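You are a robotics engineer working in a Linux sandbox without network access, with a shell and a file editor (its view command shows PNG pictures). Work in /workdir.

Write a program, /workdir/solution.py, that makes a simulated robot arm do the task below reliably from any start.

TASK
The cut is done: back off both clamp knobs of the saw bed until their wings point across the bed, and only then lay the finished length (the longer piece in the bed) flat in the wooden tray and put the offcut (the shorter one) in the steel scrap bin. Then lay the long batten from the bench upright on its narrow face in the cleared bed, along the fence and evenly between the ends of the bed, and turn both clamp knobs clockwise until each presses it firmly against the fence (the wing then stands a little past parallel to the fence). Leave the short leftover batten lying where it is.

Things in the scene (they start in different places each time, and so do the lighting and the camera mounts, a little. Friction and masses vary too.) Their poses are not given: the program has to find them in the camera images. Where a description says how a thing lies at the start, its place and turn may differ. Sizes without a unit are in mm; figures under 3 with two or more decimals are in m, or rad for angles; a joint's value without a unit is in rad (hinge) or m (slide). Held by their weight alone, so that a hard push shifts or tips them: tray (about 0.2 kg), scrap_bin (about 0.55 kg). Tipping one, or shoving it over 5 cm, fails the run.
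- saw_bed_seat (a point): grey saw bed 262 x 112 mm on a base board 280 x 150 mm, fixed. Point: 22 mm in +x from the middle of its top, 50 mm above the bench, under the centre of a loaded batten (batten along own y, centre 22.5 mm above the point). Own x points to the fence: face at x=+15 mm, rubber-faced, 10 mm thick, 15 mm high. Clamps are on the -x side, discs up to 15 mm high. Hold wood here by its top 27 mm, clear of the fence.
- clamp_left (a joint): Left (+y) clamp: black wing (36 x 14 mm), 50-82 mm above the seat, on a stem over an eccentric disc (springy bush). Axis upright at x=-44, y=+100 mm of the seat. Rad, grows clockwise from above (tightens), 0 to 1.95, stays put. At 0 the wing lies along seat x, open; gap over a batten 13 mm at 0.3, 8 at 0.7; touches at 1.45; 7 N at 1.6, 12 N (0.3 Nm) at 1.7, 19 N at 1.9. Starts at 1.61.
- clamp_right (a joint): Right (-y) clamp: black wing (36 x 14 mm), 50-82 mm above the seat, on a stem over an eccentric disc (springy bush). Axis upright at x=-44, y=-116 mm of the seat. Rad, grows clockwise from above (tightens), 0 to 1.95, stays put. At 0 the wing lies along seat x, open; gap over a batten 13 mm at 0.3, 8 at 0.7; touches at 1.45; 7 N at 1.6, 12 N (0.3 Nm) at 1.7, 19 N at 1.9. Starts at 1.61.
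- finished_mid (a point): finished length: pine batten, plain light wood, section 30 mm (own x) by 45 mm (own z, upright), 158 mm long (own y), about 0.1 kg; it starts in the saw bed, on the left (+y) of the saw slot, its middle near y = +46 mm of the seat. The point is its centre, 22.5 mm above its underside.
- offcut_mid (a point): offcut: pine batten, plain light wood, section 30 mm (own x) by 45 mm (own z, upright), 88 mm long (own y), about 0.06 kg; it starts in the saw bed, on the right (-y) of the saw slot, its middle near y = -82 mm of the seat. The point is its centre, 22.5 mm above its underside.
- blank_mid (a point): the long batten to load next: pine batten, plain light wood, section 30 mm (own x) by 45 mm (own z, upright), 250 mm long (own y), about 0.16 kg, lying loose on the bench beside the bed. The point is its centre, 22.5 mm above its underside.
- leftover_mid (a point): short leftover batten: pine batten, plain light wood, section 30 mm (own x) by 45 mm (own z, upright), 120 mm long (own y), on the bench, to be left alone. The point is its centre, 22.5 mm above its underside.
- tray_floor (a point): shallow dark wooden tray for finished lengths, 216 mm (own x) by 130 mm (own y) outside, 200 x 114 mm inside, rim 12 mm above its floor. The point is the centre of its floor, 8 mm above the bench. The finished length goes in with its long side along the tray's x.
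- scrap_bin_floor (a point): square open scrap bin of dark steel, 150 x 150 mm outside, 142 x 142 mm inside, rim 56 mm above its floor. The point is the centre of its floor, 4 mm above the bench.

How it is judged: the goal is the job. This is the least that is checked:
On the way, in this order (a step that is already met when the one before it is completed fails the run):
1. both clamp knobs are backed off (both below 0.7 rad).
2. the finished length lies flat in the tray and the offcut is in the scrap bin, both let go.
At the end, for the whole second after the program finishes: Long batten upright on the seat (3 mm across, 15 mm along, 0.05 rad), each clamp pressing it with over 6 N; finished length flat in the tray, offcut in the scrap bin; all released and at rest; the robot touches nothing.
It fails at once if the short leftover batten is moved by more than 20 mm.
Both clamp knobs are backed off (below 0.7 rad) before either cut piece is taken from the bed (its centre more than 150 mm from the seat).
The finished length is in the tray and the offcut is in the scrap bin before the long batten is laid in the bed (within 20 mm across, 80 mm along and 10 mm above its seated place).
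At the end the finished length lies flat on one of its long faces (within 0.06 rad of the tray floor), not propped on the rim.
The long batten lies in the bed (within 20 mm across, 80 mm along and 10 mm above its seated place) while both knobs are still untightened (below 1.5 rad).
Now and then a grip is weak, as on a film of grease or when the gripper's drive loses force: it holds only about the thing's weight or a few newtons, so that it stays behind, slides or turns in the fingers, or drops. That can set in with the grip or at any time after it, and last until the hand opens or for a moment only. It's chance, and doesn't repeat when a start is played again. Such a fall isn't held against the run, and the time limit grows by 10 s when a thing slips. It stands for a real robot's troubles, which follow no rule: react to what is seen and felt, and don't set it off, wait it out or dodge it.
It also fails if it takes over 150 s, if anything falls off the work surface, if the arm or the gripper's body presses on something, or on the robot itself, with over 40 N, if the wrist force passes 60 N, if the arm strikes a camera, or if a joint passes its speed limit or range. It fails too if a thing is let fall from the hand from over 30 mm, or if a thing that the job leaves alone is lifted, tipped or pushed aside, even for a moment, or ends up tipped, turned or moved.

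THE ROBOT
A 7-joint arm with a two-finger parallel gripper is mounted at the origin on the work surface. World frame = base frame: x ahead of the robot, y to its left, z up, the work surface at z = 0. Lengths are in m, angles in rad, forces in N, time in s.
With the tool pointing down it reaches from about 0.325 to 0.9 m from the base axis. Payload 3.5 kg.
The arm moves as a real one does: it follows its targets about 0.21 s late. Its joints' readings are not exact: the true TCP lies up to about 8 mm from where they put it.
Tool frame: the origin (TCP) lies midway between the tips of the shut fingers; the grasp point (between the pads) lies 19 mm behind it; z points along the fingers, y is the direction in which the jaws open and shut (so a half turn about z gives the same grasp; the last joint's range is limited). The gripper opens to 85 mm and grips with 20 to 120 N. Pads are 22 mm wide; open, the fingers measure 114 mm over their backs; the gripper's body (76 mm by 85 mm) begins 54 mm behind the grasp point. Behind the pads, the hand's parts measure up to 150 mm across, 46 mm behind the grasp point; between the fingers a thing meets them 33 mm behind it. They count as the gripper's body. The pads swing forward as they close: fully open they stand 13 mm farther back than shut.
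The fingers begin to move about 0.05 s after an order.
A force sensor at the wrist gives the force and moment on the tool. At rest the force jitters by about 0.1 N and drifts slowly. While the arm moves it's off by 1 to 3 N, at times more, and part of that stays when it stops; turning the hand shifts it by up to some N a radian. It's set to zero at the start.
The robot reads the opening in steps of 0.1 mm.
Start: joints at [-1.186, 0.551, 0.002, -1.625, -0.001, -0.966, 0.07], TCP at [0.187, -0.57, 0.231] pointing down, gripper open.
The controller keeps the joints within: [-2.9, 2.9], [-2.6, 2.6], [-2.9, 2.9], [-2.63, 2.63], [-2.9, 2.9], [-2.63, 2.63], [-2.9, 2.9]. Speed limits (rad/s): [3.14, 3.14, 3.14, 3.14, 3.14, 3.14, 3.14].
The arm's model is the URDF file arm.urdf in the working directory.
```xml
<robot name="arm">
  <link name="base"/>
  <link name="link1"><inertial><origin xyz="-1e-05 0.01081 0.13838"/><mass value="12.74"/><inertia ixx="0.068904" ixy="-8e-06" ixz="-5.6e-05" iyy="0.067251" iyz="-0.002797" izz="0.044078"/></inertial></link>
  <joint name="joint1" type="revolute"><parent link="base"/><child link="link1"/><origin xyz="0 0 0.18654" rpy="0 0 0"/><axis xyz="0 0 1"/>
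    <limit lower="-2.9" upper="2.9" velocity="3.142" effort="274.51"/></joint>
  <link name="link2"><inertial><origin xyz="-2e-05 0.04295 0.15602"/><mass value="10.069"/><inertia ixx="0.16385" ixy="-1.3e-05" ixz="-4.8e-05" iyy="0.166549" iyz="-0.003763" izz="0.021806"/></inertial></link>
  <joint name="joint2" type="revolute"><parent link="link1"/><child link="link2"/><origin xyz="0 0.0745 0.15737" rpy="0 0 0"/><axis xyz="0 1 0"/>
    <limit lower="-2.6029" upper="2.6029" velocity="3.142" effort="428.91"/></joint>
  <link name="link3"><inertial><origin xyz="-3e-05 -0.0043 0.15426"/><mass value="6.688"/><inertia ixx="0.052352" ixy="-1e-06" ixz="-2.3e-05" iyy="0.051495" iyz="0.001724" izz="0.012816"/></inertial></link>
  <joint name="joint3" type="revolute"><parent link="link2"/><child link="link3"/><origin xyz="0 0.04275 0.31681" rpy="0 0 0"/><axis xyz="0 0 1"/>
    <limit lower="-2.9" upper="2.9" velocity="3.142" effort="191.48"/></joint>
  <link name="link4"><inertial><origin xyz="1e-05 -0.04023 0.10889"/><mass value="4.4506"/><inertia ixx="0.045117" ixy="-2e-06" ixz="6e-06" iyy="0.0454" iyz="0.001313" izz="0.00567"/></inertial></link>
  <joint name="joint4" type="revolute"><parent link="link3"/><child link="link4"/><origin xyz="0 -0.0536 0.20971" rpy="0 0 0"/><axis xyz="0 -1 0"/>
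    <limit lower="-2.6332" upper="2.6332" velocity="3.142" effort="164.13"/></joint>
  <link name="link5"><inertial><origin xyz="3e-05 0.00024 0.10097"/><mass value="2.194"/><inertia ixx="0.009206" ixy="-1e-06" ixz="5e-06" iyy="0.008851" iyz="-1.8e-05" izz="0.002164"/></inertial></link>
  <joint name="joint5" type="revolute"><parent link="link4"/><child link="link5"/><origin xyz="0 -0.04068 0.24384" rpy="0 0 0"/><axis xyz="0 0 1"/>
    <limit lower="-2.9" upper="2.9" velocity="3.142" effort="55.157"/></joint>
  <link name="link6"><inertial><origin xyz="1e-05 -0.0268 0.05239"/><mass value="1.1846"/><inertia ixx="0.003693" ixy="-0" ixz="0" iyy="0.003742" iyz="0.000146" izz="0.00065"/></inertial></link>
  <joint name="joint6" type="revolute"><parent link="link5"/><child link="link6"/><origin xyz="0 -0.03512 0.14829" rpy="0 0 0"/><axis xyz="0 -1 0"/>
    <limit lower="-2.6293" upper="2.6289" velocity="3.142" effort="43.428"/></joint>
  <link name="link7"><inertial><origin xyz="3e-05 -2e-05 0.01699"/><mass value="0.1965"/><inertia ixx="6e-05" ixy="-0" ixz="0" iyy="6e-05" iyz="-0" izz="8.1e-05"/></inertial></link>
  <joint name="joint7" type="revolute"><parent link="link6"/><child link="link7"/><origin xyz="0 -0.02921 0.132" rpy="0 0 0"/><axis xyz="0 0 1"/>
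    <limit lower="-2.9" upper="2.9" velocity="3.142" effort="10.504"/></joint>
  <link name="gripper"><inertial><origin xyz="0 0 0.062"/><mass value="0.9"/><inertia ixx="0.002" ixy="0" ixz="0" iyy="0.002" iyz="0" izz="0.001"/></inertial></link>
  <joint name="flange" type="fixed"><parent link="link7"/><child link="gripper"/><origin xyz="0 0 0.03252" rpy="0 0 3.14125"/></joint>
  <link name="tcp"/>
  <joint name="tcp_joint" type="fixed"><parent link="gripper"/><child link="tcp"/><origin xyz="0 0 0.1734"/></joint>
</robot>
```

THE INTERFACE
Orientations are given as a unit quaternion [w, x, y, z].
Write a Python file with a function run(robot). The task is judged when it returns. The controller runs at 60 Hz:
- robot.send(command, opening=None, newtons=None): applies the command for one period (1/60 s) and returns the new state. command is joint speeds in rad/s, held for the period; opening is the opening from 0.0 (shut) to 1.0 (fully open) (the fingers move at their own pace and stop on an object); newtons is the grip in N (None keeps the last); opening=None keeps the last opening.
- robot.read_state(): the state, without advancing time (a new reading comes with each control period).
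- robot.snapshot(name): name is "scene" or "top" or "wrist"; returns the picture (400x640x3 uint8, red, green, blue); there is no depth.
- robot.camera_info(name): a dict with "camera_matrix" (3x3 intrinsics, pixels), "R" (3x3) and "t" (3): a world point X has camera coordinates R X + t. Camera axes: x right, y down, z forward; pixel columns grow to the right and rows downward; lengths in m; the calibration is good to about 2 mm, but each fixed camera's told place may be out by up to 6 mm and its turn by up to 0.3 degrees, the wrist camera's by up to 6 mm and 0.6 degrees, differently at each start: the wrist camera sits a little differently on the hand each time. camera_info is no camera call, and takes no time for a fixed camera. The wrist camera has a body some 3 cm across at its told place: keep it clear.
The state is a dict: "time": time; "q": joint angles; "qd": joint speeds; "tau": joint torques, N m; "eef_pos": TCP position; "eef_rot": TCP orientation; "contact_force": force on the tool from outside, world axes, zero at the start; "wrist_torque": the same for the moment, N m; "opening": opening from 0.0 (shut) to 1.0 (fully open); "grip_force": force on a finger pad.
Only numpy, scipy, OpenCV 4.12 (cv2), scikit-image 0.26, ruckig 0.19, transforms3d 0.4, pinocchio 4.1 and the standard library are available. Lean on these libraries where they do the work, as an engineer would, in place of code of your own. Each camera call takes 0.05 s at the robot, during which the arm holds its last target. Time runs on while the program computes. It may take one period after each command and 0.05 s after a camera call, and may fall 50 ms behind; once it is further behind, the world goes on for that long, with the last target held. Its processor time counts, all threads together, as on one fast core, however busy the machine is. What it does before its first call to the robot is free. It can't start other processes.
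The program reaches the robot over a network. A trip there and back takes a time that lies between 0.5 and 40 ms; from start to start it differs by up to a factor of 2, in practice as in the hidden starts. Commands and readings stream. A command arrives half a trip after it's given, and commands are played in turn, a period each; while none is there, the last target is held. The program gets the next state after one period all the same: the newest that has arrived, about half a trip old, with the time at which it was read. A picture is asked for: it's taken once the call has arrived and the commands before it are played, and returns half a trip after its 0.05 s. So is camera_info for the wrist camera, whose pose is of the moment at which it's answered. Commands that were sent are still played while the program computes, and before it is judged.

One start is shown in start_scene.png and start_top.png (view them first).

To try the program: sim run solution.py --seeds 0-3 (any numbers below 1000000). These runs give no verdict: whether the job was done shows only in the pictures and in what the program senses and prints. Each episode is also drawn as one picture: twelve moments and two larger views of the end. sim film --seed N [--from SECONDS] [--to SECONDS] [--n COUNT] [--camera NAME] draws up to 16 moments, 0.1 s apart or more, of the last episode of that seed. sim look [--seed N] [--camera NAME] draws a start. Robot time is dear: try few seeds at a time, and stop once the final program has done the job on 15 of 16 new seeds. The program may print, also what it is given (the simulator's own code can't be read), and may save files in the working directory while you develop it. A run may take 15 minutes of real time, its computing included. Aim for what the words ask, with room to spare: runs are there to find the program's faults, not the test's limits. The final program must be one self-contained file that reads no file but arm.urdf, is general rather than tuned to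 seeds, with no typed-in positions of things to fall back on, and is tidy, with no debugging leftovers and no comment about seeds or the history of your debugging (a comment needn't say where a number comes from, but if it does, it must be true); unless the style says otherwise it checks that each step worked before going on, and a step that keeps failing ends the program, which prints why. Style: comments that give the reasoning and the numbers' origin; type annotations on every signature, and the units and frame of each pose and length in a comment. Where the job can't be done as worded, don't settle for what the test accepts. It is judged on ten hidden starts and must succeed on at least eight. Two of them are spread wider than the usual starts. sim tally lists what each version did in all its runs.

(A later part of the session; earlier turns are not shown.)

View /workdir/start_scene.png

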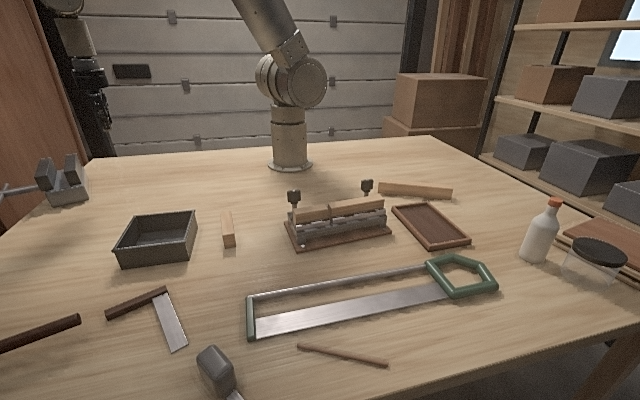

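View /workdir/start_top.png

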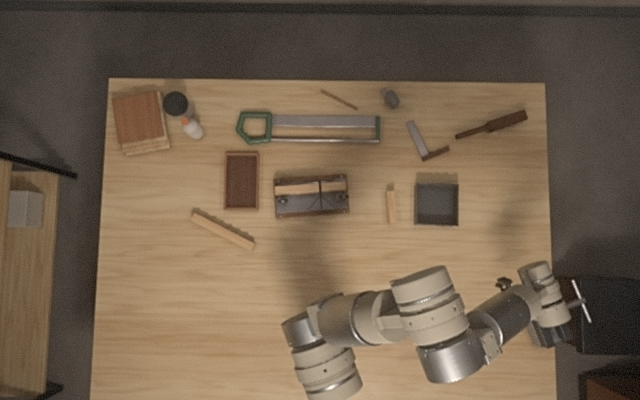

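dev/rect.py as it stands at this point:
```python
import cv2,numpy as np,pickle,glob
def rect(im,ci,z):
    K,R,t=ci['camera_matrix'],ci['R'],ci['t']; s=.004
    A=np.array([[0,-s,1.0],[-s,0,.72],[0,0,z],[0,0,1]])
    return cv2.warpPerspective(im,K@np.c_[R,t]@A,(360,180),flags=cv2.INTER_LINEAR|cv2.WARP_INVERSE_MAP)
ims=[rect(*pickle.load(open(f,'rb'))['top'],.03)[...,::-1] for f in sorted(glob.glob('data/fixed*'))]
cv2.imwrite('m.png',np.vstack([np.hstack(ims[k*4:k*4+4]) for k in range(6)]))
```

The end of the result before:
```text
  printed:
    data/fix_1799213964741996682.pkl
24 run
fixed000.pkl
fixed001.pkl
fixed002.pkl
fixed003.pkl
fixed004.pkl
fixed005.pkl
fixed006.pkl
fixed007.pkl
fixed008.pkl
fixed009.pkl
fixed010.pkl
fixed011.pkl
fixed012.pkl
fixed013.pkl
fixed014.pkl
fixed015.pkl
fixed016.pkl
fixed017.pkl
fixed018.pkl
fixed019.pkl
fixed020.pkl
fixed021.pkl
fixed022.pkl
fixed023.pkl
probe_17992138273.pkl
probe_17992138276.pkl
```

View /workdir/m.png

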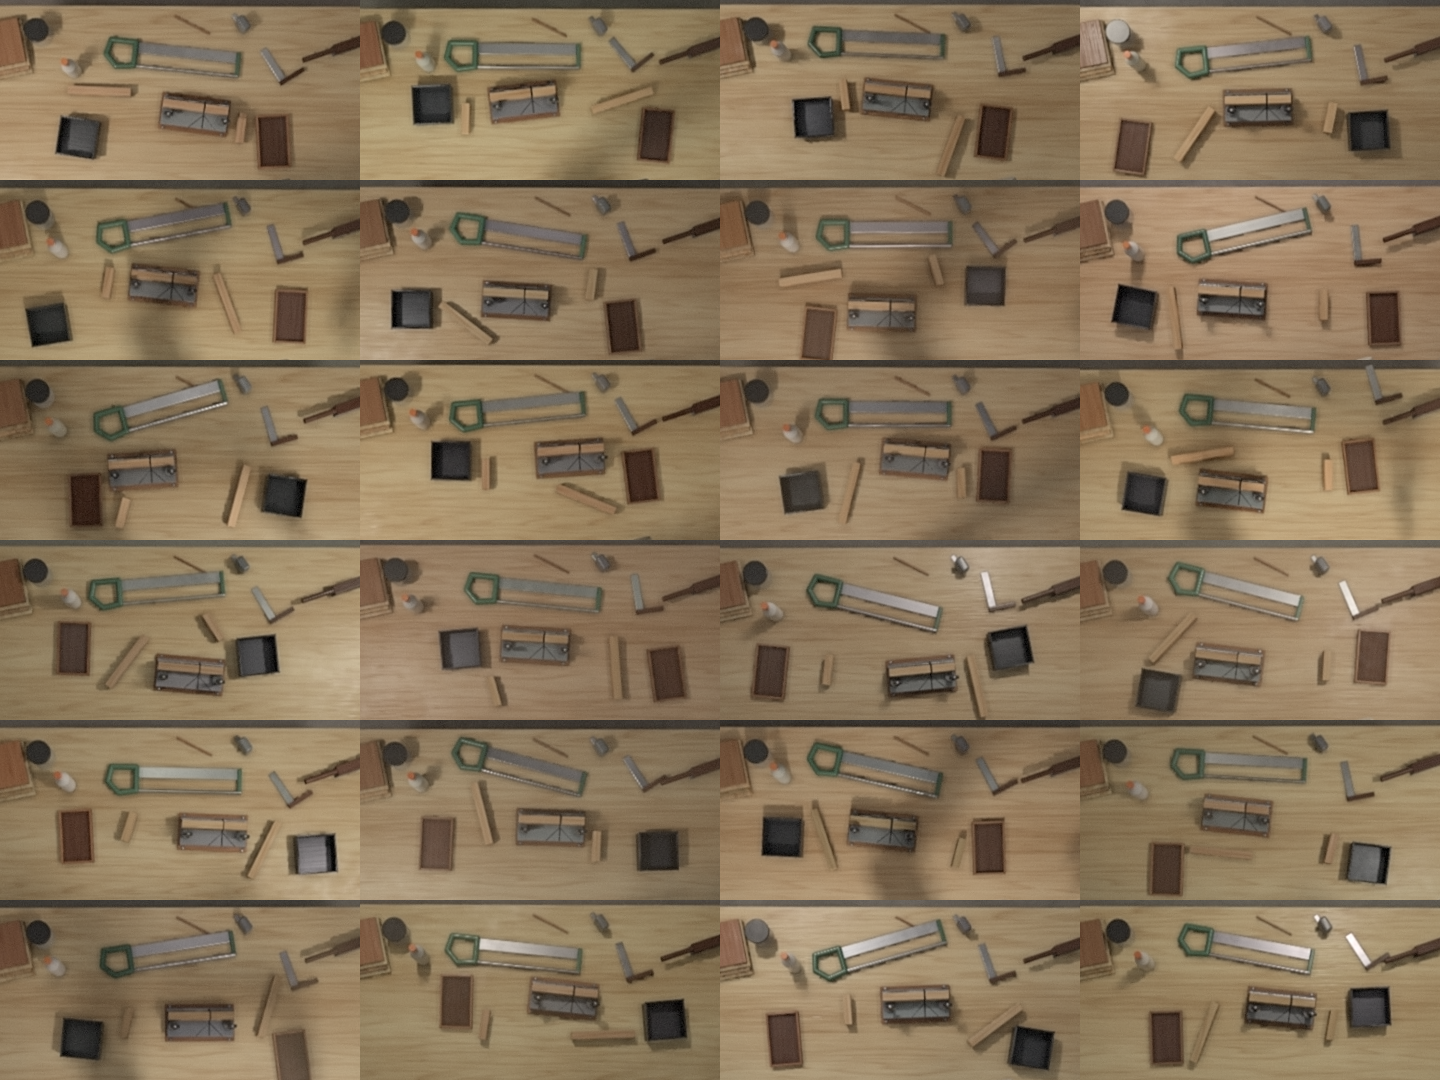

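```bash
cd /workdir; cat > dev/rect2.py <<'E'
import cv2,numpy as np,pickle,glob,sys
sys.path.insert(0,'dev')
from rect import rect
A=[];B=[]
for f in sorted(glob.glob('data/fixed*')):
    im=rect(*pickle.load(open(f,'rb'))['top'],.03).astype(np.float32)
    l=np.log(cv2.GaussianBlur(im,(0,0),.7)+3); l-=np.median(l.reshape(-1,3),0)
    u=l[...,0]-l[...,1]; v=l[...,1]-l[...,2]; L=l.mean(2)
    grey=np.clip((-(u+v)-.12)/.12,0,1); red=np.clip((u-.4*v-.05)/.07,0,1)*np.clip(-L/.3,0,1); dark=np.clip((-L-.4)/.4,0,1)
    A.append(np.dstack([grey,dark*.6,red])*255)
cv2.imwrite('m.png',np.vstack([np.hstack(A[k*4:k*4+4]) for k in range(6)]))
E
python3 dev/rect2.py
```

View /workdir/m.png

```text
[ WARN:0@0.184] global loadsave.cpp:1063 imwrite_ Unsupported depth image for selected encoder is fallbacked to CV_8U.
```

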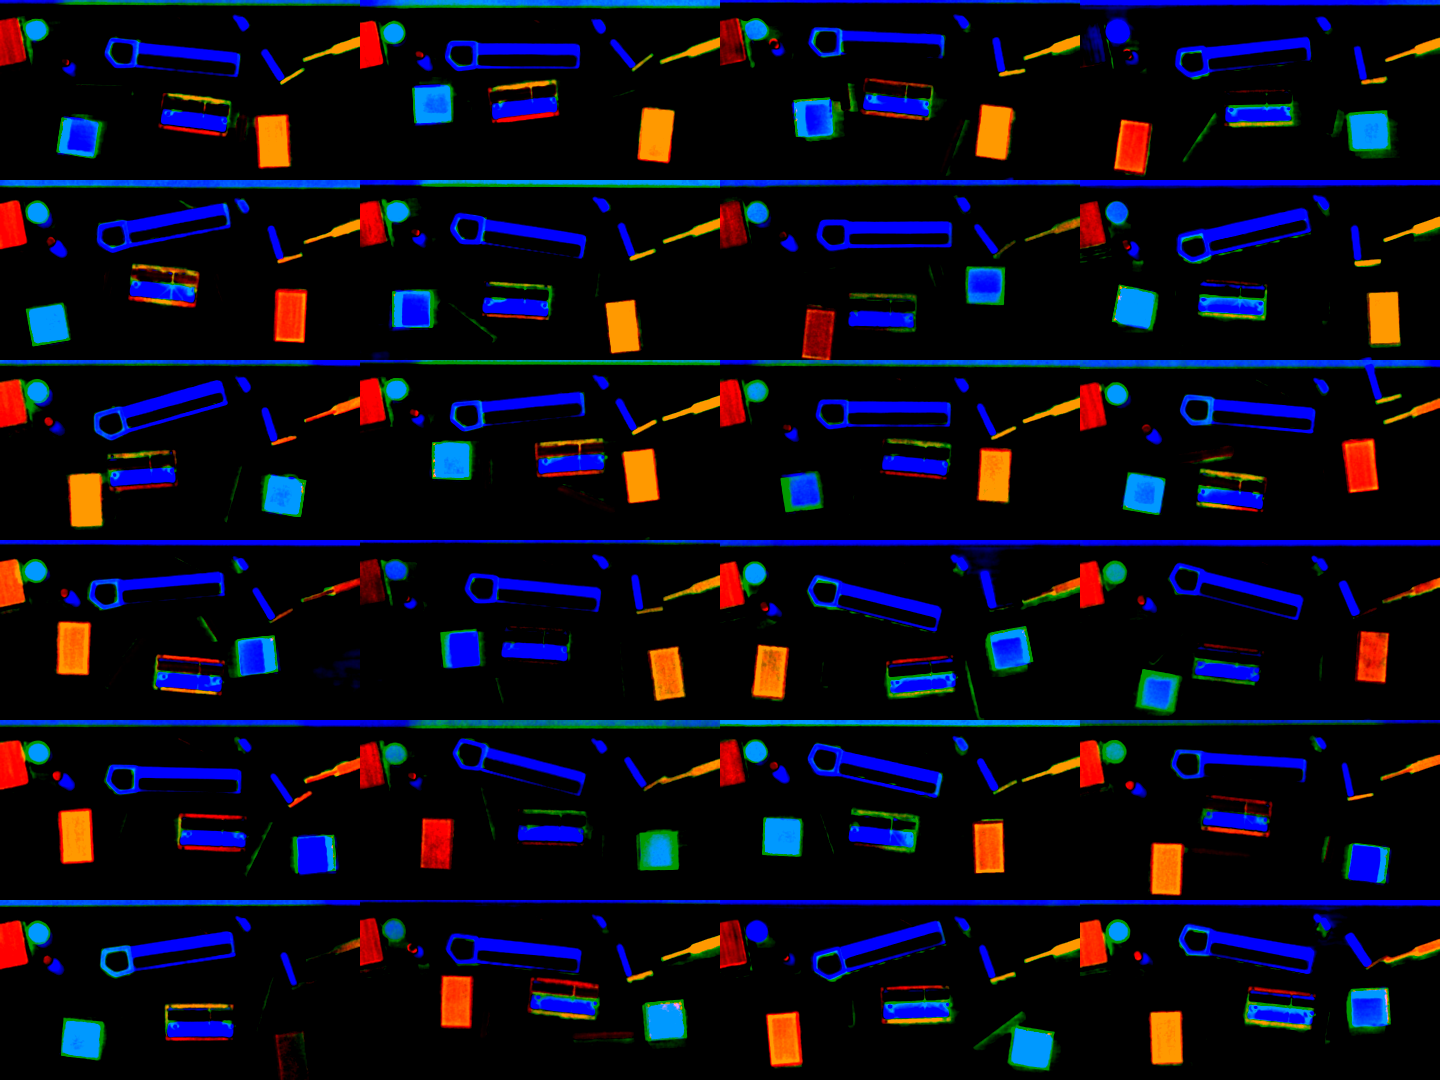

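```bash
cd /workdir; cat > dev/p1.py <<'E'
from __future__ import annotations

import itertools
from dataclasses import dataclass
from typing import Any, Callable, Iterable, Sequence

import cv2
import numpy as np
import pinocchio as pin
import ruckig
from scipy.optimize import least_squares
from scipy.spatial.transform import Rotation

Array = np.ndarray
State = dict[str, Any]

cv2.setNumThreads(1)  # all threads' time is charged, so extra ones gain nothing

# ---------------------------------------------------------------------------------------------
# The things, from the task's description. Lengths in m.
# ---------------------------------------------------------------------------------------------
WIDTH, HEIGHT = 0.030, 0.045  # section of every batten, standing upright
SEAT_Z = 0.050  # top of the saw bed above the bench
BED_MID_X = -0.022  # middle of the bed's top, seat frame
BED_SIZE = (0.112, 0.262)  # along the seat's x and y
BOARD_SIZE = (0.150, 0.280)
KNOBS = {"left": (-0.044, 0.100), "right": (-0.044, -0.116)}  # x, y of the axes, seat frame
WING_SIZE = (0.036, 0.014, 0.032)
WING_TOP = 0.082  # above the seat
TRAY_SIZE, TRAY_INSIDE = (0.216, 0.130), (0.200, 0.114)
TRAY_FLOOR, TRAY_RIM = 0.008, 0.020  # above the bench
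BIN_SIZE, BIN_INSIDE = (0.150, 0.150), (0.142, 0.142)
BIN_FLOOR, BIN_RIM = 0.004, 0.060  # above the bench
FINISHED_LENGTH, OFFCUT_LENGTH, BLANK_LENGTH, LEFTOVER_LENGTH = 0.158, 0.088, 0.250, 0.120
FINISHED_Y, OFFCUT_Y = 0.046, -0.082  # middles of the cut pieces, seat frame


class Failure(Exception):
    """A step that kept failing; the message says why."""


# ---------------------------------------------------------------------------------------------
# Geometry. A pose is a 4 x 4 matrix (m) from a thing's own frame to the world.
# ---------------------------------------------------------------------------------------------
def pose_at(x: float, y: float, z: float = 0.0, yaw: float = 0.0) -> Array:
    """Pose at x, y, z (m), turned by yaw (rad) about the vertical."""
    c, s = np.cos(yaw), np.sin(yaw)
    return np.array([[c, -s, 0, x], [s, c, 0, y], [0, 0, 1, z], [0, 0, 0, 1.0]])


def nudges(steps: Array) -> Array:
    """Poses (n, 4, 4) from rows of a shift (m) and a rotation vector (rad)."""
    poses = np.tile(np.eye(4), (len(steps), 1, 1))
    poses[:, :3, :3] = Rotation.from_rotvec(steps[:, 3:]).as_matrix()
    poses[:, :3, 3] = steps[:, :3]
    return poses


def yaw_of(pose: Array) -> float:
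    """Heading (rad) of the pose's x axis."""
    return float(np.arctan2(pose[1, 0], pose[0, 0]))


def wrap(angle: float, period: float = 2 * np.pi) -> float:
    """The angle (rad) brought within half a period of zero."""
    return (angle + period / 2) % period - period / 2


def transform(pose: Array, points: Array | Sequence[float]) -> Array:
    """Points (m) carried from the pose's own frame into its parent frame."""
    return np.asarray(points) @ pose[:3, :3].T + pose[:3, 3]


def corners(size: Sequence[float], z: float = 0.0, centre: Sequence[float] = (0, 0)) -> Array:
    """Corners (4, 3), anticlockwise, of a level rectangle; all in m."""
    signs = np.array([[1, -1], [1, 1], [-1, 1], [-1, -1]])
    return np.c_[signs * np.array(size[:2]) / 2 + centre, np.full(4, z)]


def box_edges(size: Sequence[float], low: float, high: float,
              centre: Sequence[float] = (0, 0)) -> Array:
    """Edges of a box between two heights (m, own frame), as (n, 4, 3): both ends, then the
    normals of the two faces that tell whether a camera sees the edge. The top four come first."""
    top, bottom = corners(size, high, centre), corners(size, low, centre)
    sides = np.array([[1, 0, 0], [0, 1, 0], [-1, 0, 0], [0, -1, 0]])
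    up = np.array([0, 0, 1])
    return np.array([[top[i], top[(i + 1) % 4], sides[i], up] for i in range(4)]
                    + [[bottom[i], bottom[(i + 1) % 4], sides[i], sides[i]] for i in range(4)]
                    + [[bottom[i], top[i], sides[i], sides[i - 1]] for i in range(4)], float)


def batten_edges(length: float, width: float = WIDTH, height: float = HEIGHT) -> Array:
    """Edges of a batten along its own y, with the origin at its centre (m)."""
    return box_edges((width, length), -height / 2, height / 2)


# Own frames: the tray's and the bin's lie on the bench under their centres, the bed's is the seat.
TRAY_EDGES = np.r_[box_edges(TRAY_SIZE, 0, TRAY_RIM), box_edges(TRAY_INSIDE, 0, TRAY_RIM)[:4]]
BIN_EDGES = box_edges(BIN_SIZE, 0, BIN_RIM)
LOADED_BED_EDGES = np.r_[box_edges(BOARD_SIZE, -SEAT_Z, 0.012 - SEAT_Z, (BED_MID_X, 0))[:8],
                         box_edges(BED_SIZE, 0, 0, (BED_MID_X, 0))[:4],
                         box_edges((WIDTH, FINISHED_LENGTH), 0, HEIGHT, (0, FINISHED_Y))[:4],
                         box_edges((WIDTH, OFFCUT_LENGTH), 0, HEIGHT, (0, OFFCUT_Y))[:4]]


# ---------------------------------------------------------------------------------------------
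# Vision: models of known size are fitted to the colour edges in calibrated pictures.
# ---------------------------------------------------------------------------------------------
class View:
    """A picture with its intrinsics (pixels) and its camera's pose (world, m)."""

    # Pine and bench differ far less in hue than the grain varies in brightness, so the two hue
    # channels count more in an edge.
    EDGE_WEIGHTS = np.float32([1, 4, 2])

    def __init__(self, rgb: Array, intrinsics: Array, pose: Array,
                 usable: Array | None = None) -> None:
        self.rgb, self.intrinsics, self.pose, self.usable = rgb, intrinsics, pose, usable
        # Logarithms turn lighting into an offset; the added 6 keeps noise in black areas small.
        # Channels: brightness, red over green, green over blue.
        mix = np.float32([[1 / 3, 1 / 3, 1 / 3], [1, -1, 0], [0, 1, -1]])
        self.colour = cv2.transform(np.log(rgb.astype(np.float32) + 6), mix)
        self._gradients: dict[float, tuple[Array, Array]] = {}

    def matrix(self) -> Array:
        """The 3 x 4 projection from the world (m) to pixels."""
        return self.intrinsics @ np.linalg.inv(self.pose)[:3]

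    def project(self, points: Array) -> Array:
        """Pixels of world points (m)."""
        matrix = self.matrix()
        image = np.asarray(points) @ matrix[:, :3].T + matrix[:, 3]
        return image[..., :2] / image[..., 2:]

    def rectify(self, image: Array, plane: Array, size: Sequence[float], cell: float) -> Array:
        """The image resampled on the x-y plane of a pose (world, m), centred on it: columns
        along its x, rows along its y, size and cell in m."""
        columns, rows = (round(side / cell) | 1 for side in size)
        grid = np.array([[cell, 0, -cell * (columns // 2)], [0, cell, -cell * (rows // 2)],
                         [0, 0, 0], [0, 0, 1]])
        return cv2.warpPerspective(image, self.matrix() @ plane @ grid, (columns, rows),
                                   flags=cv2.INTER_LINEAR | cv2.WARP_INVERSE_MAP,
                                   borderMode=cv2.BORDER_REPLICATE)

    def gradients(self, blur: float) -> tuple[Array, Array]:
        """Colour gradients along columns and rows, scaled so that a sharp step gives its height
        at any blur (pixels)."""
        if blur not in self._gradients:
            smooth = cv2.GaussianBlur(self.colour * self.EDGE_WEIGHTS, (0, 0), blur)
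            scale = np.sqrt(2 * np.pi * (blur**2 + 1)) / 8
            pair = [cv2.Sobel(smooth, -1, dx, 1 - dx, scale=scale) for dx in (1, 0)]
            if self.usable is not None:
                pair = [part * self.usable[..., None] for part in pair]
            self._gradients[blur] = (pair[0], pair[1])
        return self._gradients[blur]


def edge_score(edges: Array, poses: Array, views: Sequence[View], blur: float) -> Array:
    """How well the edges match the pictures at each of some neighbouring poses (n, 4, 4): about
    0.3 on the bare bench, over 0.7 on a real outline."""
    middle = poses[len(poses) // 2]
    total, count = np.zeros(len(poses)), 0
    for view in views:
        eye = transform(np.linalg.inv(middle), view.pose[:3, 3])
        facing = np.einsum("nfk,nk->nf", edges[:, 2:], eye - edges[:, 0]).max(axis=1) > 0
        # The gradient is averaged with its sign over stretches of up to 5 cm: noise and crossing
        # grain cancel, while what lies behind an edge may still change along it.
        stretches = []
        for start, end in edges[facing, :2]:
            parts = int(np.linalg.norm(end - start) / 0.05) + 1
            share = (np.arange(6 * parts) + 0.5) / (6 * parts)
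            stretches.append((start + share[:, None] * (end - start)).reshape(parts, 6, 3))
        points = np.concatenate(stretches)
        image = (view.matrix() @ poses).astype(np.float32) @ np.float32(
            np.c_[points.reshape(-1, 3), np.ones(6 * len(points))].T)
        u, v = image[:, 0] / image[:, 2], image[:, 1] / image[:, 2]
        du, dv = (w[:, 5::6] - w[:, ::6] for w in (u, v))
        gu, gv = (cv2.resize(cv2.remap(part, u, v, cv2.INTER_LINEAR), (len(points), len(poses)),
                             interpolation=cv2.INTER_AREA) for part in view.gradients(blur))
        across = (gu * dv[..., None] - gv * du[..., None]) / (np.hypot(du, dv) + 1e-6)[..., None]
        # The logarithm stops one strong foreign edge from outweighing many faint true ones.
        total += np.log1p(np.linalg.norm(across, axis=2) / 0.1).sum(axis=1)
        count += len(points)
    return total / count


def fit(edges: Array, guess: Array, views: Sequence[View], reach: Sequence[float],
        blurs: Sequence[float] = (2.0, 1.0, 1.0)) -> tuple[Array, float]:
    """Best pose (world) and its score, searched on ever finer grids around a guess. Reach: the
    half range of shifts (m) along and turns (rad) about the thing's own axes."""
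    span = np.array(reach, float)
    steps = np.linspace(-1, 1, 9 if np.count_nonzero(span) <= 3 else 5)
    best, score = guess, 0.0
    for blur in blurs:
        grid = itertools.product(*(steps * half if half else [0.0] for half in span))
        poses = best @ nudges(np.array(list(grid)))
        scores = edge_score(edges, poses, views, blur)
        best, score = poses[scores.argmax()], float(scores.max())
        span *= 1.3 * (steps[1] - steps[0])
    return best, score


def on_plane(shift: float, turn: float) -> tuple[float, ...]:
    """The reach of a fit for a thing that rests on a known level: shift in m, turn in rad."""
    return (shift, shift, 0, 0, 0, turn)


class BenchMap:
    """The top camera's picture redrawn on a level grid over the arm's reach, with the bench's
    own colour taken off, for the first rough search."""

    CELL = 0.005  # m
    SIZE = (0.80, 1.60)  # m along the world's x and y
    MIDDLE = 0.55  # world x, m

    def __init__(self, top: View) -> None:
        colour = top.rectify(cv2.GaussianBlur(top.colour, (0, 0), 0.7),
                             pose_at(self.MIDDLE, 0, 0.035), self.SIZE, self.CELL)
        light, red, yellow = np.moveaxis(colour - np.median(colour, axis=(0, 1)), 2, 0)
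        # Soft classes; their levels were read off sample pictures in varied light.
        self.grey = np.clip((-red - yellow - 0.10) / 0.14, 0, 1)
        self.dark = np.clip((-light - 0.10) / 0.5, 0, 1)
        self.brown = np.clip((-light + 5 * red - 2 * yellow - 0.15) / 0.7, 0, 1) * (1 - self.grey)
        rows, columns = np.indices(light.shape)
        self.xy = np.dstack([columns - columns.max() / 2, rows - rows.max() / 2]) * self.CELL
        self.xy[..., 0] += self.MIDDLE
        radius = np.linalg.norm(self.xy, axis=2)
        self.free = (radius > 0.30) & (radius < 0.86)  # where a thing can be worked on

    def take(self, pose: Array, size: Sequence[float]) -> None:
        """Mark a rectangle (world pose, size in m) as taken by a thing already found."""
        local = (self.xy - pose[:2, 3]) @ pose[:2, :2]
        inside = np.all(np.abs(local) < np.array(size) / 2, axis=2)
        self.free &= ~inside
        for layer in (self.grey, self.dark, self.brown):
            layer[inside] = 0

    def search(self, parts: Sequence[tuple[Array, float, Sequence[float], float]],
               period: float) -> tuple[Array, float]:
        """Best pose (world, on the bench) and score of a pattern of rectangles. Each part is a
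        layer, the weight of its mean, a size (m) and a shift along own x (m). The pattern
        repeats after turning by period (rad)."""
        axis = np.arange(-36, 37) * self.CELL
        best = (np.eye(4), -np.inf)
        for yaw in np.arange(0, period, 0.1):
            x = np.cos(yaw) * axis + np.sin(yaw) * axis[:, None]
            y = -np.sin(yaw) * axis + np.cos(yaw) * axis[:, None]
            kernels: dict[int, list[Array]] = {}
            for layer, weight, size, shift in parts:
                mask = (np.abs(x - shift) < size[0] / 2) & (np.abs(y) < size[1] / 2)
                kernels.setdefault(id(layer), [layer, 0])[1] += weight * mask / mask.sum()
            score = sum(cv2.filter2D(layer, -1, np.float32(kernel))
                        for layer, kernel in kernels.values())
            peak = np.unravel_index(np.where(self.free, score, -np.inf).argmax(), score.shape)
            if score[peak] > best[1]:
                best = (pose_at(*self.xy[peak], 0, yaw), float(score[peak]))
        return best

    def find_patch(self, layer: Array, size: Sequence[float], period: float) -> tuple[Array, float]:
        """Like search, for one rectangle (m) that stands out from a 2 cm band around it."""
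        outer = np.add(size, 0.04)
        share = np.prod(size) / np.prod(outer)
        return self.search([(layer, 1 / (1 - share), size, 0), (layer, -1 / (1 - share), outer, 0)],
                           period)


def find_fixtures(bench: BenchMap) -> tuple[Array, Array, Array]:
    """Rough poses (world, m) of the seat, the tray and the bin."""
    # From above, going towards the fence: brown board, grey bed, pale wood, dark fence and board.
    seat, bed_score = bench.search([(bench.brown, 0.7, (0.016, 0.27), -0.088),
                                    (bench.grey, 1.0, (0.058, 0.26), -0.046),
                                    (bench.grey, -1.0, (0.058, 0.34), -0.046),
                                    (bench.grey, 1.0, (0.058, 0.25), -0.046),
                                    (bench.grey, -0.7, (0.024, 0.24), 0.002),
                                    (bench.dark, -0.7, (0.024, 0.24), 0.002),
                                    (bench.dark, 0.7, (0.026, 0.27), 0.036),
                                    (bench.dark, -0.3, (0.020, 0.27), 0.075),
                                    (bench.dark, -0.3, (0.020, 0.27), -0.115)], 2 * np.pi)
    bench.take(seat @ pose_at(BED_MID_X, 0), np.add(BOARD_SIZE, 0.01))
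    steel = np.maximum(bench.grey, bench.dark * (1 - bench.brown))
    scrap_bin, bin_score = bench.find_patch(steel, BIN_SIZE, np.pi / 2)
    bench.take(scrap_bin, np.add(BIN_SIZE, 0.01))
    tray, tray_score = bench.find_patch(bench.brown, TRAY_SIZE, np.pi)
    bench.take(tray, np.add(TRAY_SIZE, 0.01))
    print("scores", round(bed_score, 2), round(bin_score, 2), round(tray_score, 2))
    return seat @ pose_at(0, 0, SEAT_Z), tray, scrap_bin


def batten_candidates(views: Sequence[View], bench: BenchMap, length: float,
                      count: int) -> list[Array]:
    """Poses (world, m) on the free bench where the pictures show most of the outline of an
    upright batten's top face, best first."""
    cell, side = 0.005, 1.5  # m
    half_width, half_length = round(WIDTH / 2 / cell), round(length / 2 / cell)
    clear = cv2.erode(np.uint8(bench.free | (np.linalg.norm(bench.xy, axis=2) < 0.31)), None)
    foreign = np.maximum(bench.grey, np.maximum(1 - clear, np.clip(2 * bench.dark - 1, 0, 1)))
    level = pose_at(bench.MIDDLE, 0, HEIGHT)
    layers = [view.rectify(cv2.GaussianBlur(view.colour * view.EDGE_WEIGHTS, (0, 0), 0.7),
                           level, bench.SIZE, cell) for view in views]
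    n = round(side / cell) | 1
    centre = (np.array(foreign.shape[::-1]) - 1) / 2
    found = []
    for yaw in np.arange(0, np.pi, 0.06):
        turn = pose_at(0, 0, 0, yaw)[:2, :2]
        warp = np.c_[turn, centre - turn @ [n // 2, n // 2]]
        flags = cv2.INTER_LINEAR | cv2.WARP_INVERSE_MAP
        score = -3 * cv2.blur(cv2.warpAffine(np.float32(foreign), warp, (n, n), flags=flags,
                                             borderValue=1), (5, 2 * half_length - 1))
        for layer in layers:
            turned = cv2.warpAffine(layer, warp, (n, n), flags=flags)
            for axis, run, gap in ((1, (1, 2 * half_length - 1), half_width),
                                   (0, (2 * half_width - 1, 1), half_length)):
                step = cv2.blur(cv2.Sobel(turned, -1, axis, 1 - axis, ksize=1), run)
                strength = np.log1p(np.sqrt(cv2.transform(step * step, np.ones((1, 3)))) / 0.1)
                score += (np.roll(strength, gap, axis) + np.roll(strength, -gap, axis)) * (
                    0.3 if axis else 0.2) / len(layers)
        peaks = np.argwhere((score == cv2.dilate(score, np.ones((9, 9)))) & (score > 0.2))
        found += [(score[row, column], column, row, yaw) for row, column in peaks]
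    poses: list[Array] = []
    for _, column, row, yaw in sorted(found, reverse=True):
        pose = level @ pose_at(0, 0, -HEIGHT / 2, yaw) @ pose_at((column - n // 2) * cell,
                                                               (row - n // 2) * cell)
        if all(np.linalg.norm(pose[:2, 3] - other[:2, 3]) > 0.025 for other in poses):
            poses.append(pose)
        if len(poses) == count:
            break
    return poses
E
cat > dev/t1.py <<'E'
import sys,pickle,glob,time; sys.path.insert(0,'dev')
from p1 import *
def mk(im,ci):
    T=np.eye(4);T[:3,:3]=ci['R'];T[:3,3]=ci['t']; return View(im,ci['camera_matrix'],np.linalg.inv(T))
def draw(im,view,edges,pose,col,S=1):
    eye=transform(np.linalg.inv(pose),view.pose[:3,3])
    for e in edges:
        if (e[2:]@(eye-e[0])).max()>0:
            a,b=((view.project(transform(pose,e[:2]))+.5)*S-.5)*16
            cv2.line(im,tuple(a.astype(int)),tuple(b.astype(int)),col,1,cv2.LINE_AA,4)
if __name__=='__main__':
  A=[]
  for f in sorted(glob.glob('data/fixed*')):
    d=pickle.load(open(f,'rb')); t0=time.process_time(); V=[mk(*d['top']),mk(*d['scene'])]
    print(f[-7:-4],end=' '); b=BenchMap(V[0]); seat,tray,bn=find_fixtures(b); t1=time.process_time()
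    seat,s0=fit(LOADED_BED_EDGES,seat,V[:1],on_plane(.015,.1))
    s2,s1=fit(LOADED_BED_EDGES,seat,V[1:],on_plane(.025,.02))
    sh=seat[:3,3]-s2[:3,3]; V[1].pose[:3,3]+=sh
    tray,st=fit(TRAY_EDGES,tray,V,on_plane(.015,.1)); bn,sb=fit(BIN_EDGES,bn,V,on_plane(.015,.12)); t2=time.process_time()
    R=[]
    for L in (.25,.12):
        C=batten_candidates(V,b,L,5)
        F=[fit(batten_edges(L),c,V,(.01,.02,0,0,0,.08)) for c in C]
        R.append(max(F,key=lambda x:x[1])[0]); print('   ',L,[round(x[1],2) for x in F]); b.take(R[-1],(.05,L+.02))
    print('   ',(sh*1000).round(1),np.round([s0,s1,st,sb],2),np.round([t1-t0,t2-t1,time.process_time()-t2],2),seat[:2,3].round(3),round(yaw_of(seat),2))
    im=V[0].rgb[...,::-1].copy()
    for e,p,c in((LOADED_BED_EDGES,seat,(0,255,0)),(TRAY_EDGES,tray,(255,255,0)),(BIN_EDGES,bn,(0,255,255)),(batten_edges(.25),R[0],(255,0,0)),(batten_edges(.12),R[1],(0,0,255))): draw(im,V[0],e,p,c)
    A.append(im[110:280,130:510])
  cv2.imwrite('m.png',np.vstack([np.hstack(A[k*4:k*4+4]) for k in range(6)]))
E
python3 dev/t1.py
```

View /workdir/m.png

```text
000 scores 2.3 0.76 0.66
    0.25 [0.51, 0.46, 0.46, 0.77, 0.51]
    0.12 [0.53, 0.36, 0.69, 0.36, 0.36]
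    [-9.7  5.6  0. ] [1.93 1.46 1.69 1.55] [0.54 0.09 0.61] [ 0.567 -0.058] -0.13
001 scores 2.39 0.73 0.74
    0.25 [0.58, 0.52, 0.43, 0.67, 0.54]
    0.12 [0.73, 0.88, 0.53, 0.63, 0.41]
    [-13.   15.3   0. ] [1.89 1.67 2.06 2.19] [0.52 0.09 0.61] [0.617 0.071] 0.12
002 scores 2.11 0.81 0.68
    0.25 [0.59, 0.52, 1.06, 0.55, 0.58]
    0.12 [0.69, 0.59, 0.56, 0.35, 0.28]
    [-22.6   3.    0. ] [1.87 1.48 1.92 1.88] [0.49 0.08 0.6 ] [0.628 0.013] -0.11
003 scores 1.99 0.73 0.83
    0.25 [0.63, 0.55, 0.55, 0.77, 0.52]
    0.12 [0.66, 0.81, 0.57, 0.56, 0.87]
    [-32.4  -2.6   0. ] [1.89 1.4  1.99 1.77] [0.52 0.08 0.65] [0.595 0.011] 0.02
004 scores 2.08 0.73 0.87
    0.25 [0.83, 0.7, 0.65, 0.99, 0.8]
    0.12 [0.59, 0.51, 0.57, 0.4, 0.48]
    [-19.5   0.7   0. ] [1.73 1.32 1.81 1.73] [0.53 0.09 0.68] [0.603 0.065] -0.11
005 scores 2.33 0.79 0.81
    0.25 [0.56, 0.83, 0.48, 0.74, 0.52]
    0.12 [0.56, 0.92, 0.95, 0.41, 0.63]
    [-3.4  3.9  0. ] [1.96 1.76 2.17 2.36] [0.54 0.09 0.62] [0.542 0.098] -0.06
006 scores 1.93 0.69 0.81
    0.25 [0.53, 0.49, 0.46, 0.76, 0.58]
    0.12 [0.56, 0.58, 0.49, 0.53, 0.52]
    [-8.1 -2.7  0. ] [1.61 1.38 1.87 2.11] [0.51 0.08 0.62] [0.494 0.074] -0.03
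007 scores 1.89 0.73 0.79
    0.25 [0.56, 0.46, 0.47, 0.61, 0.55]
    0.12 [0.67, 0.58, 0.45, 0.34, 0.28]
    [-27.9  -1.3   0. ] [1.98 1.26 1.7  1.52] [0.51 0.09 0.62] [0.547 0.113] -0.07
008 scores 2.24 0.74 0.55
    0.25 [0.6, 0.54, 0.55, 0.48, 0.56]
    0.12 [0.66, 0.64, 0.74, 0.53, 0.76]
    [-14.3   1.    0. ] [1.67 1.3  1.89 2.03] [0.53 0.09 0.65] [0.581 0.153] 0.09
009 scores 2.33 0.8 0.79
    0.25 [0.52, 0.5, 0.46, 0.78, 0.64]
    0.12 [0.62, 0.53, 0.93, 0.35, 0.5]
    [-20.    0.1   0. ] [1.86 1.6  2.07 1.89] [0.54 0.09 0.65] [ 0.633 -0.116] 0.07
010 scores 2.22 0.67 0.75
    0.25 [0.47, 0.43, 0.41, 0.85, 0.57]
    0.12 [0.55, 0.62, 0.5, 0.51, 0.82]
    [-30.7  -0.1   0. ] [1.72 1.35 1.65 1.48] [0.53 0.09 0.62] [ 0.629 -0.061] -0.1
011 scores 2.21 0.71 0.87
    0.25 [0.48, 0.45, 0.47, 0.94, 0.75]
    0.12 [0.94, 0.54, 0.58, 0.52, 0.49]
    [-31.8   7.3   0. ] [1.97 1.56 1.93 1.83] [0.54 0.09 0.66] [0.5   0.114] -0.12
012 scores 2.15 0.78 0.74
    0.25 [0.51, 0.56, 0.52, 0.76, 0.49]
    0.12 [0.59, 0.52, 0.49, 0.46, 0.46]
    [-13.8   5.9   0. ] [1.98 1.45 1.94 2.36] [0.54 0.09 0.68] [ 0.484 -0.038] -0.09
013 scores 1.76 0.76 0.77
    0.25 [0.61, 0.52, 1.0, 0.56, 0.52]
    0.12 [0.61, 0.6, 0.59, 0.7, 0.72]
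    [-18.2   6.7   0. ] [1.65 1.53 1.64 1.8 ] [0.54 0.09 0.66] [0.603 0.023] -0.06
014 scores 1.89 0.73 0.82
    0.25 [0.44, 0.42, 0.39, 0.55, 0.46]
    0.12 [0.55, 0.34, 0.62, 0.47, 0.39]
    [-30.6   6.5   0. ] [1.89 1.1  1.61 1.63] [0.52 0.09 0.61] [ 0.479 -0.077] 0.1
015 scores 1.72 0.57 0.86
    0.25 [0.6, 0.52, 0.4, 0.55, 0.54]
    0.12 [0.62, 0.54, 0.65, 0.66, 0.46]
    [-13.4   8.    0. ] [1.71 1.26 2.02 2.02] [0.51 0.09 0.66] [0.526 0.126] -0.11
016 scores 1.91 0.78 0.75
    0.25 [0.57, 0.55, 0.51, 0.6, 0.58]
    0.12 [0.69, 0.64, 0.46, 0.53, 0.6]
    [-14.7 -11.4   0. ] [1.74 1.67 2.19 2.23] [0.52 0.09 0.59] [ 0.575 -0.131] -0.04
017 scores 2.12 0.52 0.84
    0.25 [0.52, 0.45, 0.93, 0.52, 0.4]
    0.12 [0.59, 0.74, 0.49, 0.61, 0.27]
    [-35.4   9.7   0. ] [1.75 1.51 1.94 1.78] [0.52 0.09 0.63] [ 0.594 -0.04 ] -0.03
018 scores 2.04 0.81 0.83
    0.25 [0.62, 0.55, 0.5, 0.68, 0.5]
    0.12 [0.57, 0.64, 0.66, 0.65, 0.34]
    [-32.1   6.    0. ] [1.78 1.31 1.72 1.75] [0.54 0.09 0.64] [0.583 0.069] -0.11
019 scores 1.96 0.78 0.79
    0.25 [0.67, 0.52, 0.43, 0.53, 0.76]
    0.12 [0.77, 0.67, 0.64, 0.91, 0.69]
    [-19.2   9.7   0. ] [1.72 1.49 1.8  1.73] [0.53 0.09 0.63] [0.643 0.093] -0.11
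020 scores 2.2 0.69 0.64
    0.25 [0.56, 0.57, 0.54, 0.75, 0.53]
    0.12 [0.62, 0.6, 0.87, 0.57, 0.6]
    [-27.7  -7.6   0. ] [1.89 1.63 1.69 1.86] [0.52 0.08 0.64] [ 0.533 -0.078] 0.0
021 scores 1.74 0.65 0.88
    0.25 [0.53, 0.5, 0.47, 0.84, 0.47]
    0.12 [0.65, 0.55, 0.4, 0.54, 0.35]
    [-21.9   9.4   0. ] [1.68 1.73 1.92 1.76] [0.53 0.09 0.64] [ 0.63  -0.096] -0.11
022 scores 1.92 0.64 0.82
    0.25 [0.55, 0.47, 0.43, 0.74, 0.45]
    0.12 [0.82, 0.33, 0.33, 0.34, 0.33]
    [-30.2  -4.5   0. ] [1.89 1.15 1.74 1.64] [0.52 0.09 0.62] [ 0.608 -0.058] 0.04
023 scores 1.81 0.84 0.78
    0.25 [0.54, 0.48, 0.46, 0.71, 0.52]
    0.12 [0.68, 0.57, 0.55, 0.54, 0.32]
    [-27.1   0.9   0. ] [1.95 1.2  1.77 1.64] [0.52 0.09 0.63] [ 0.59  -0.078] -0.11
```

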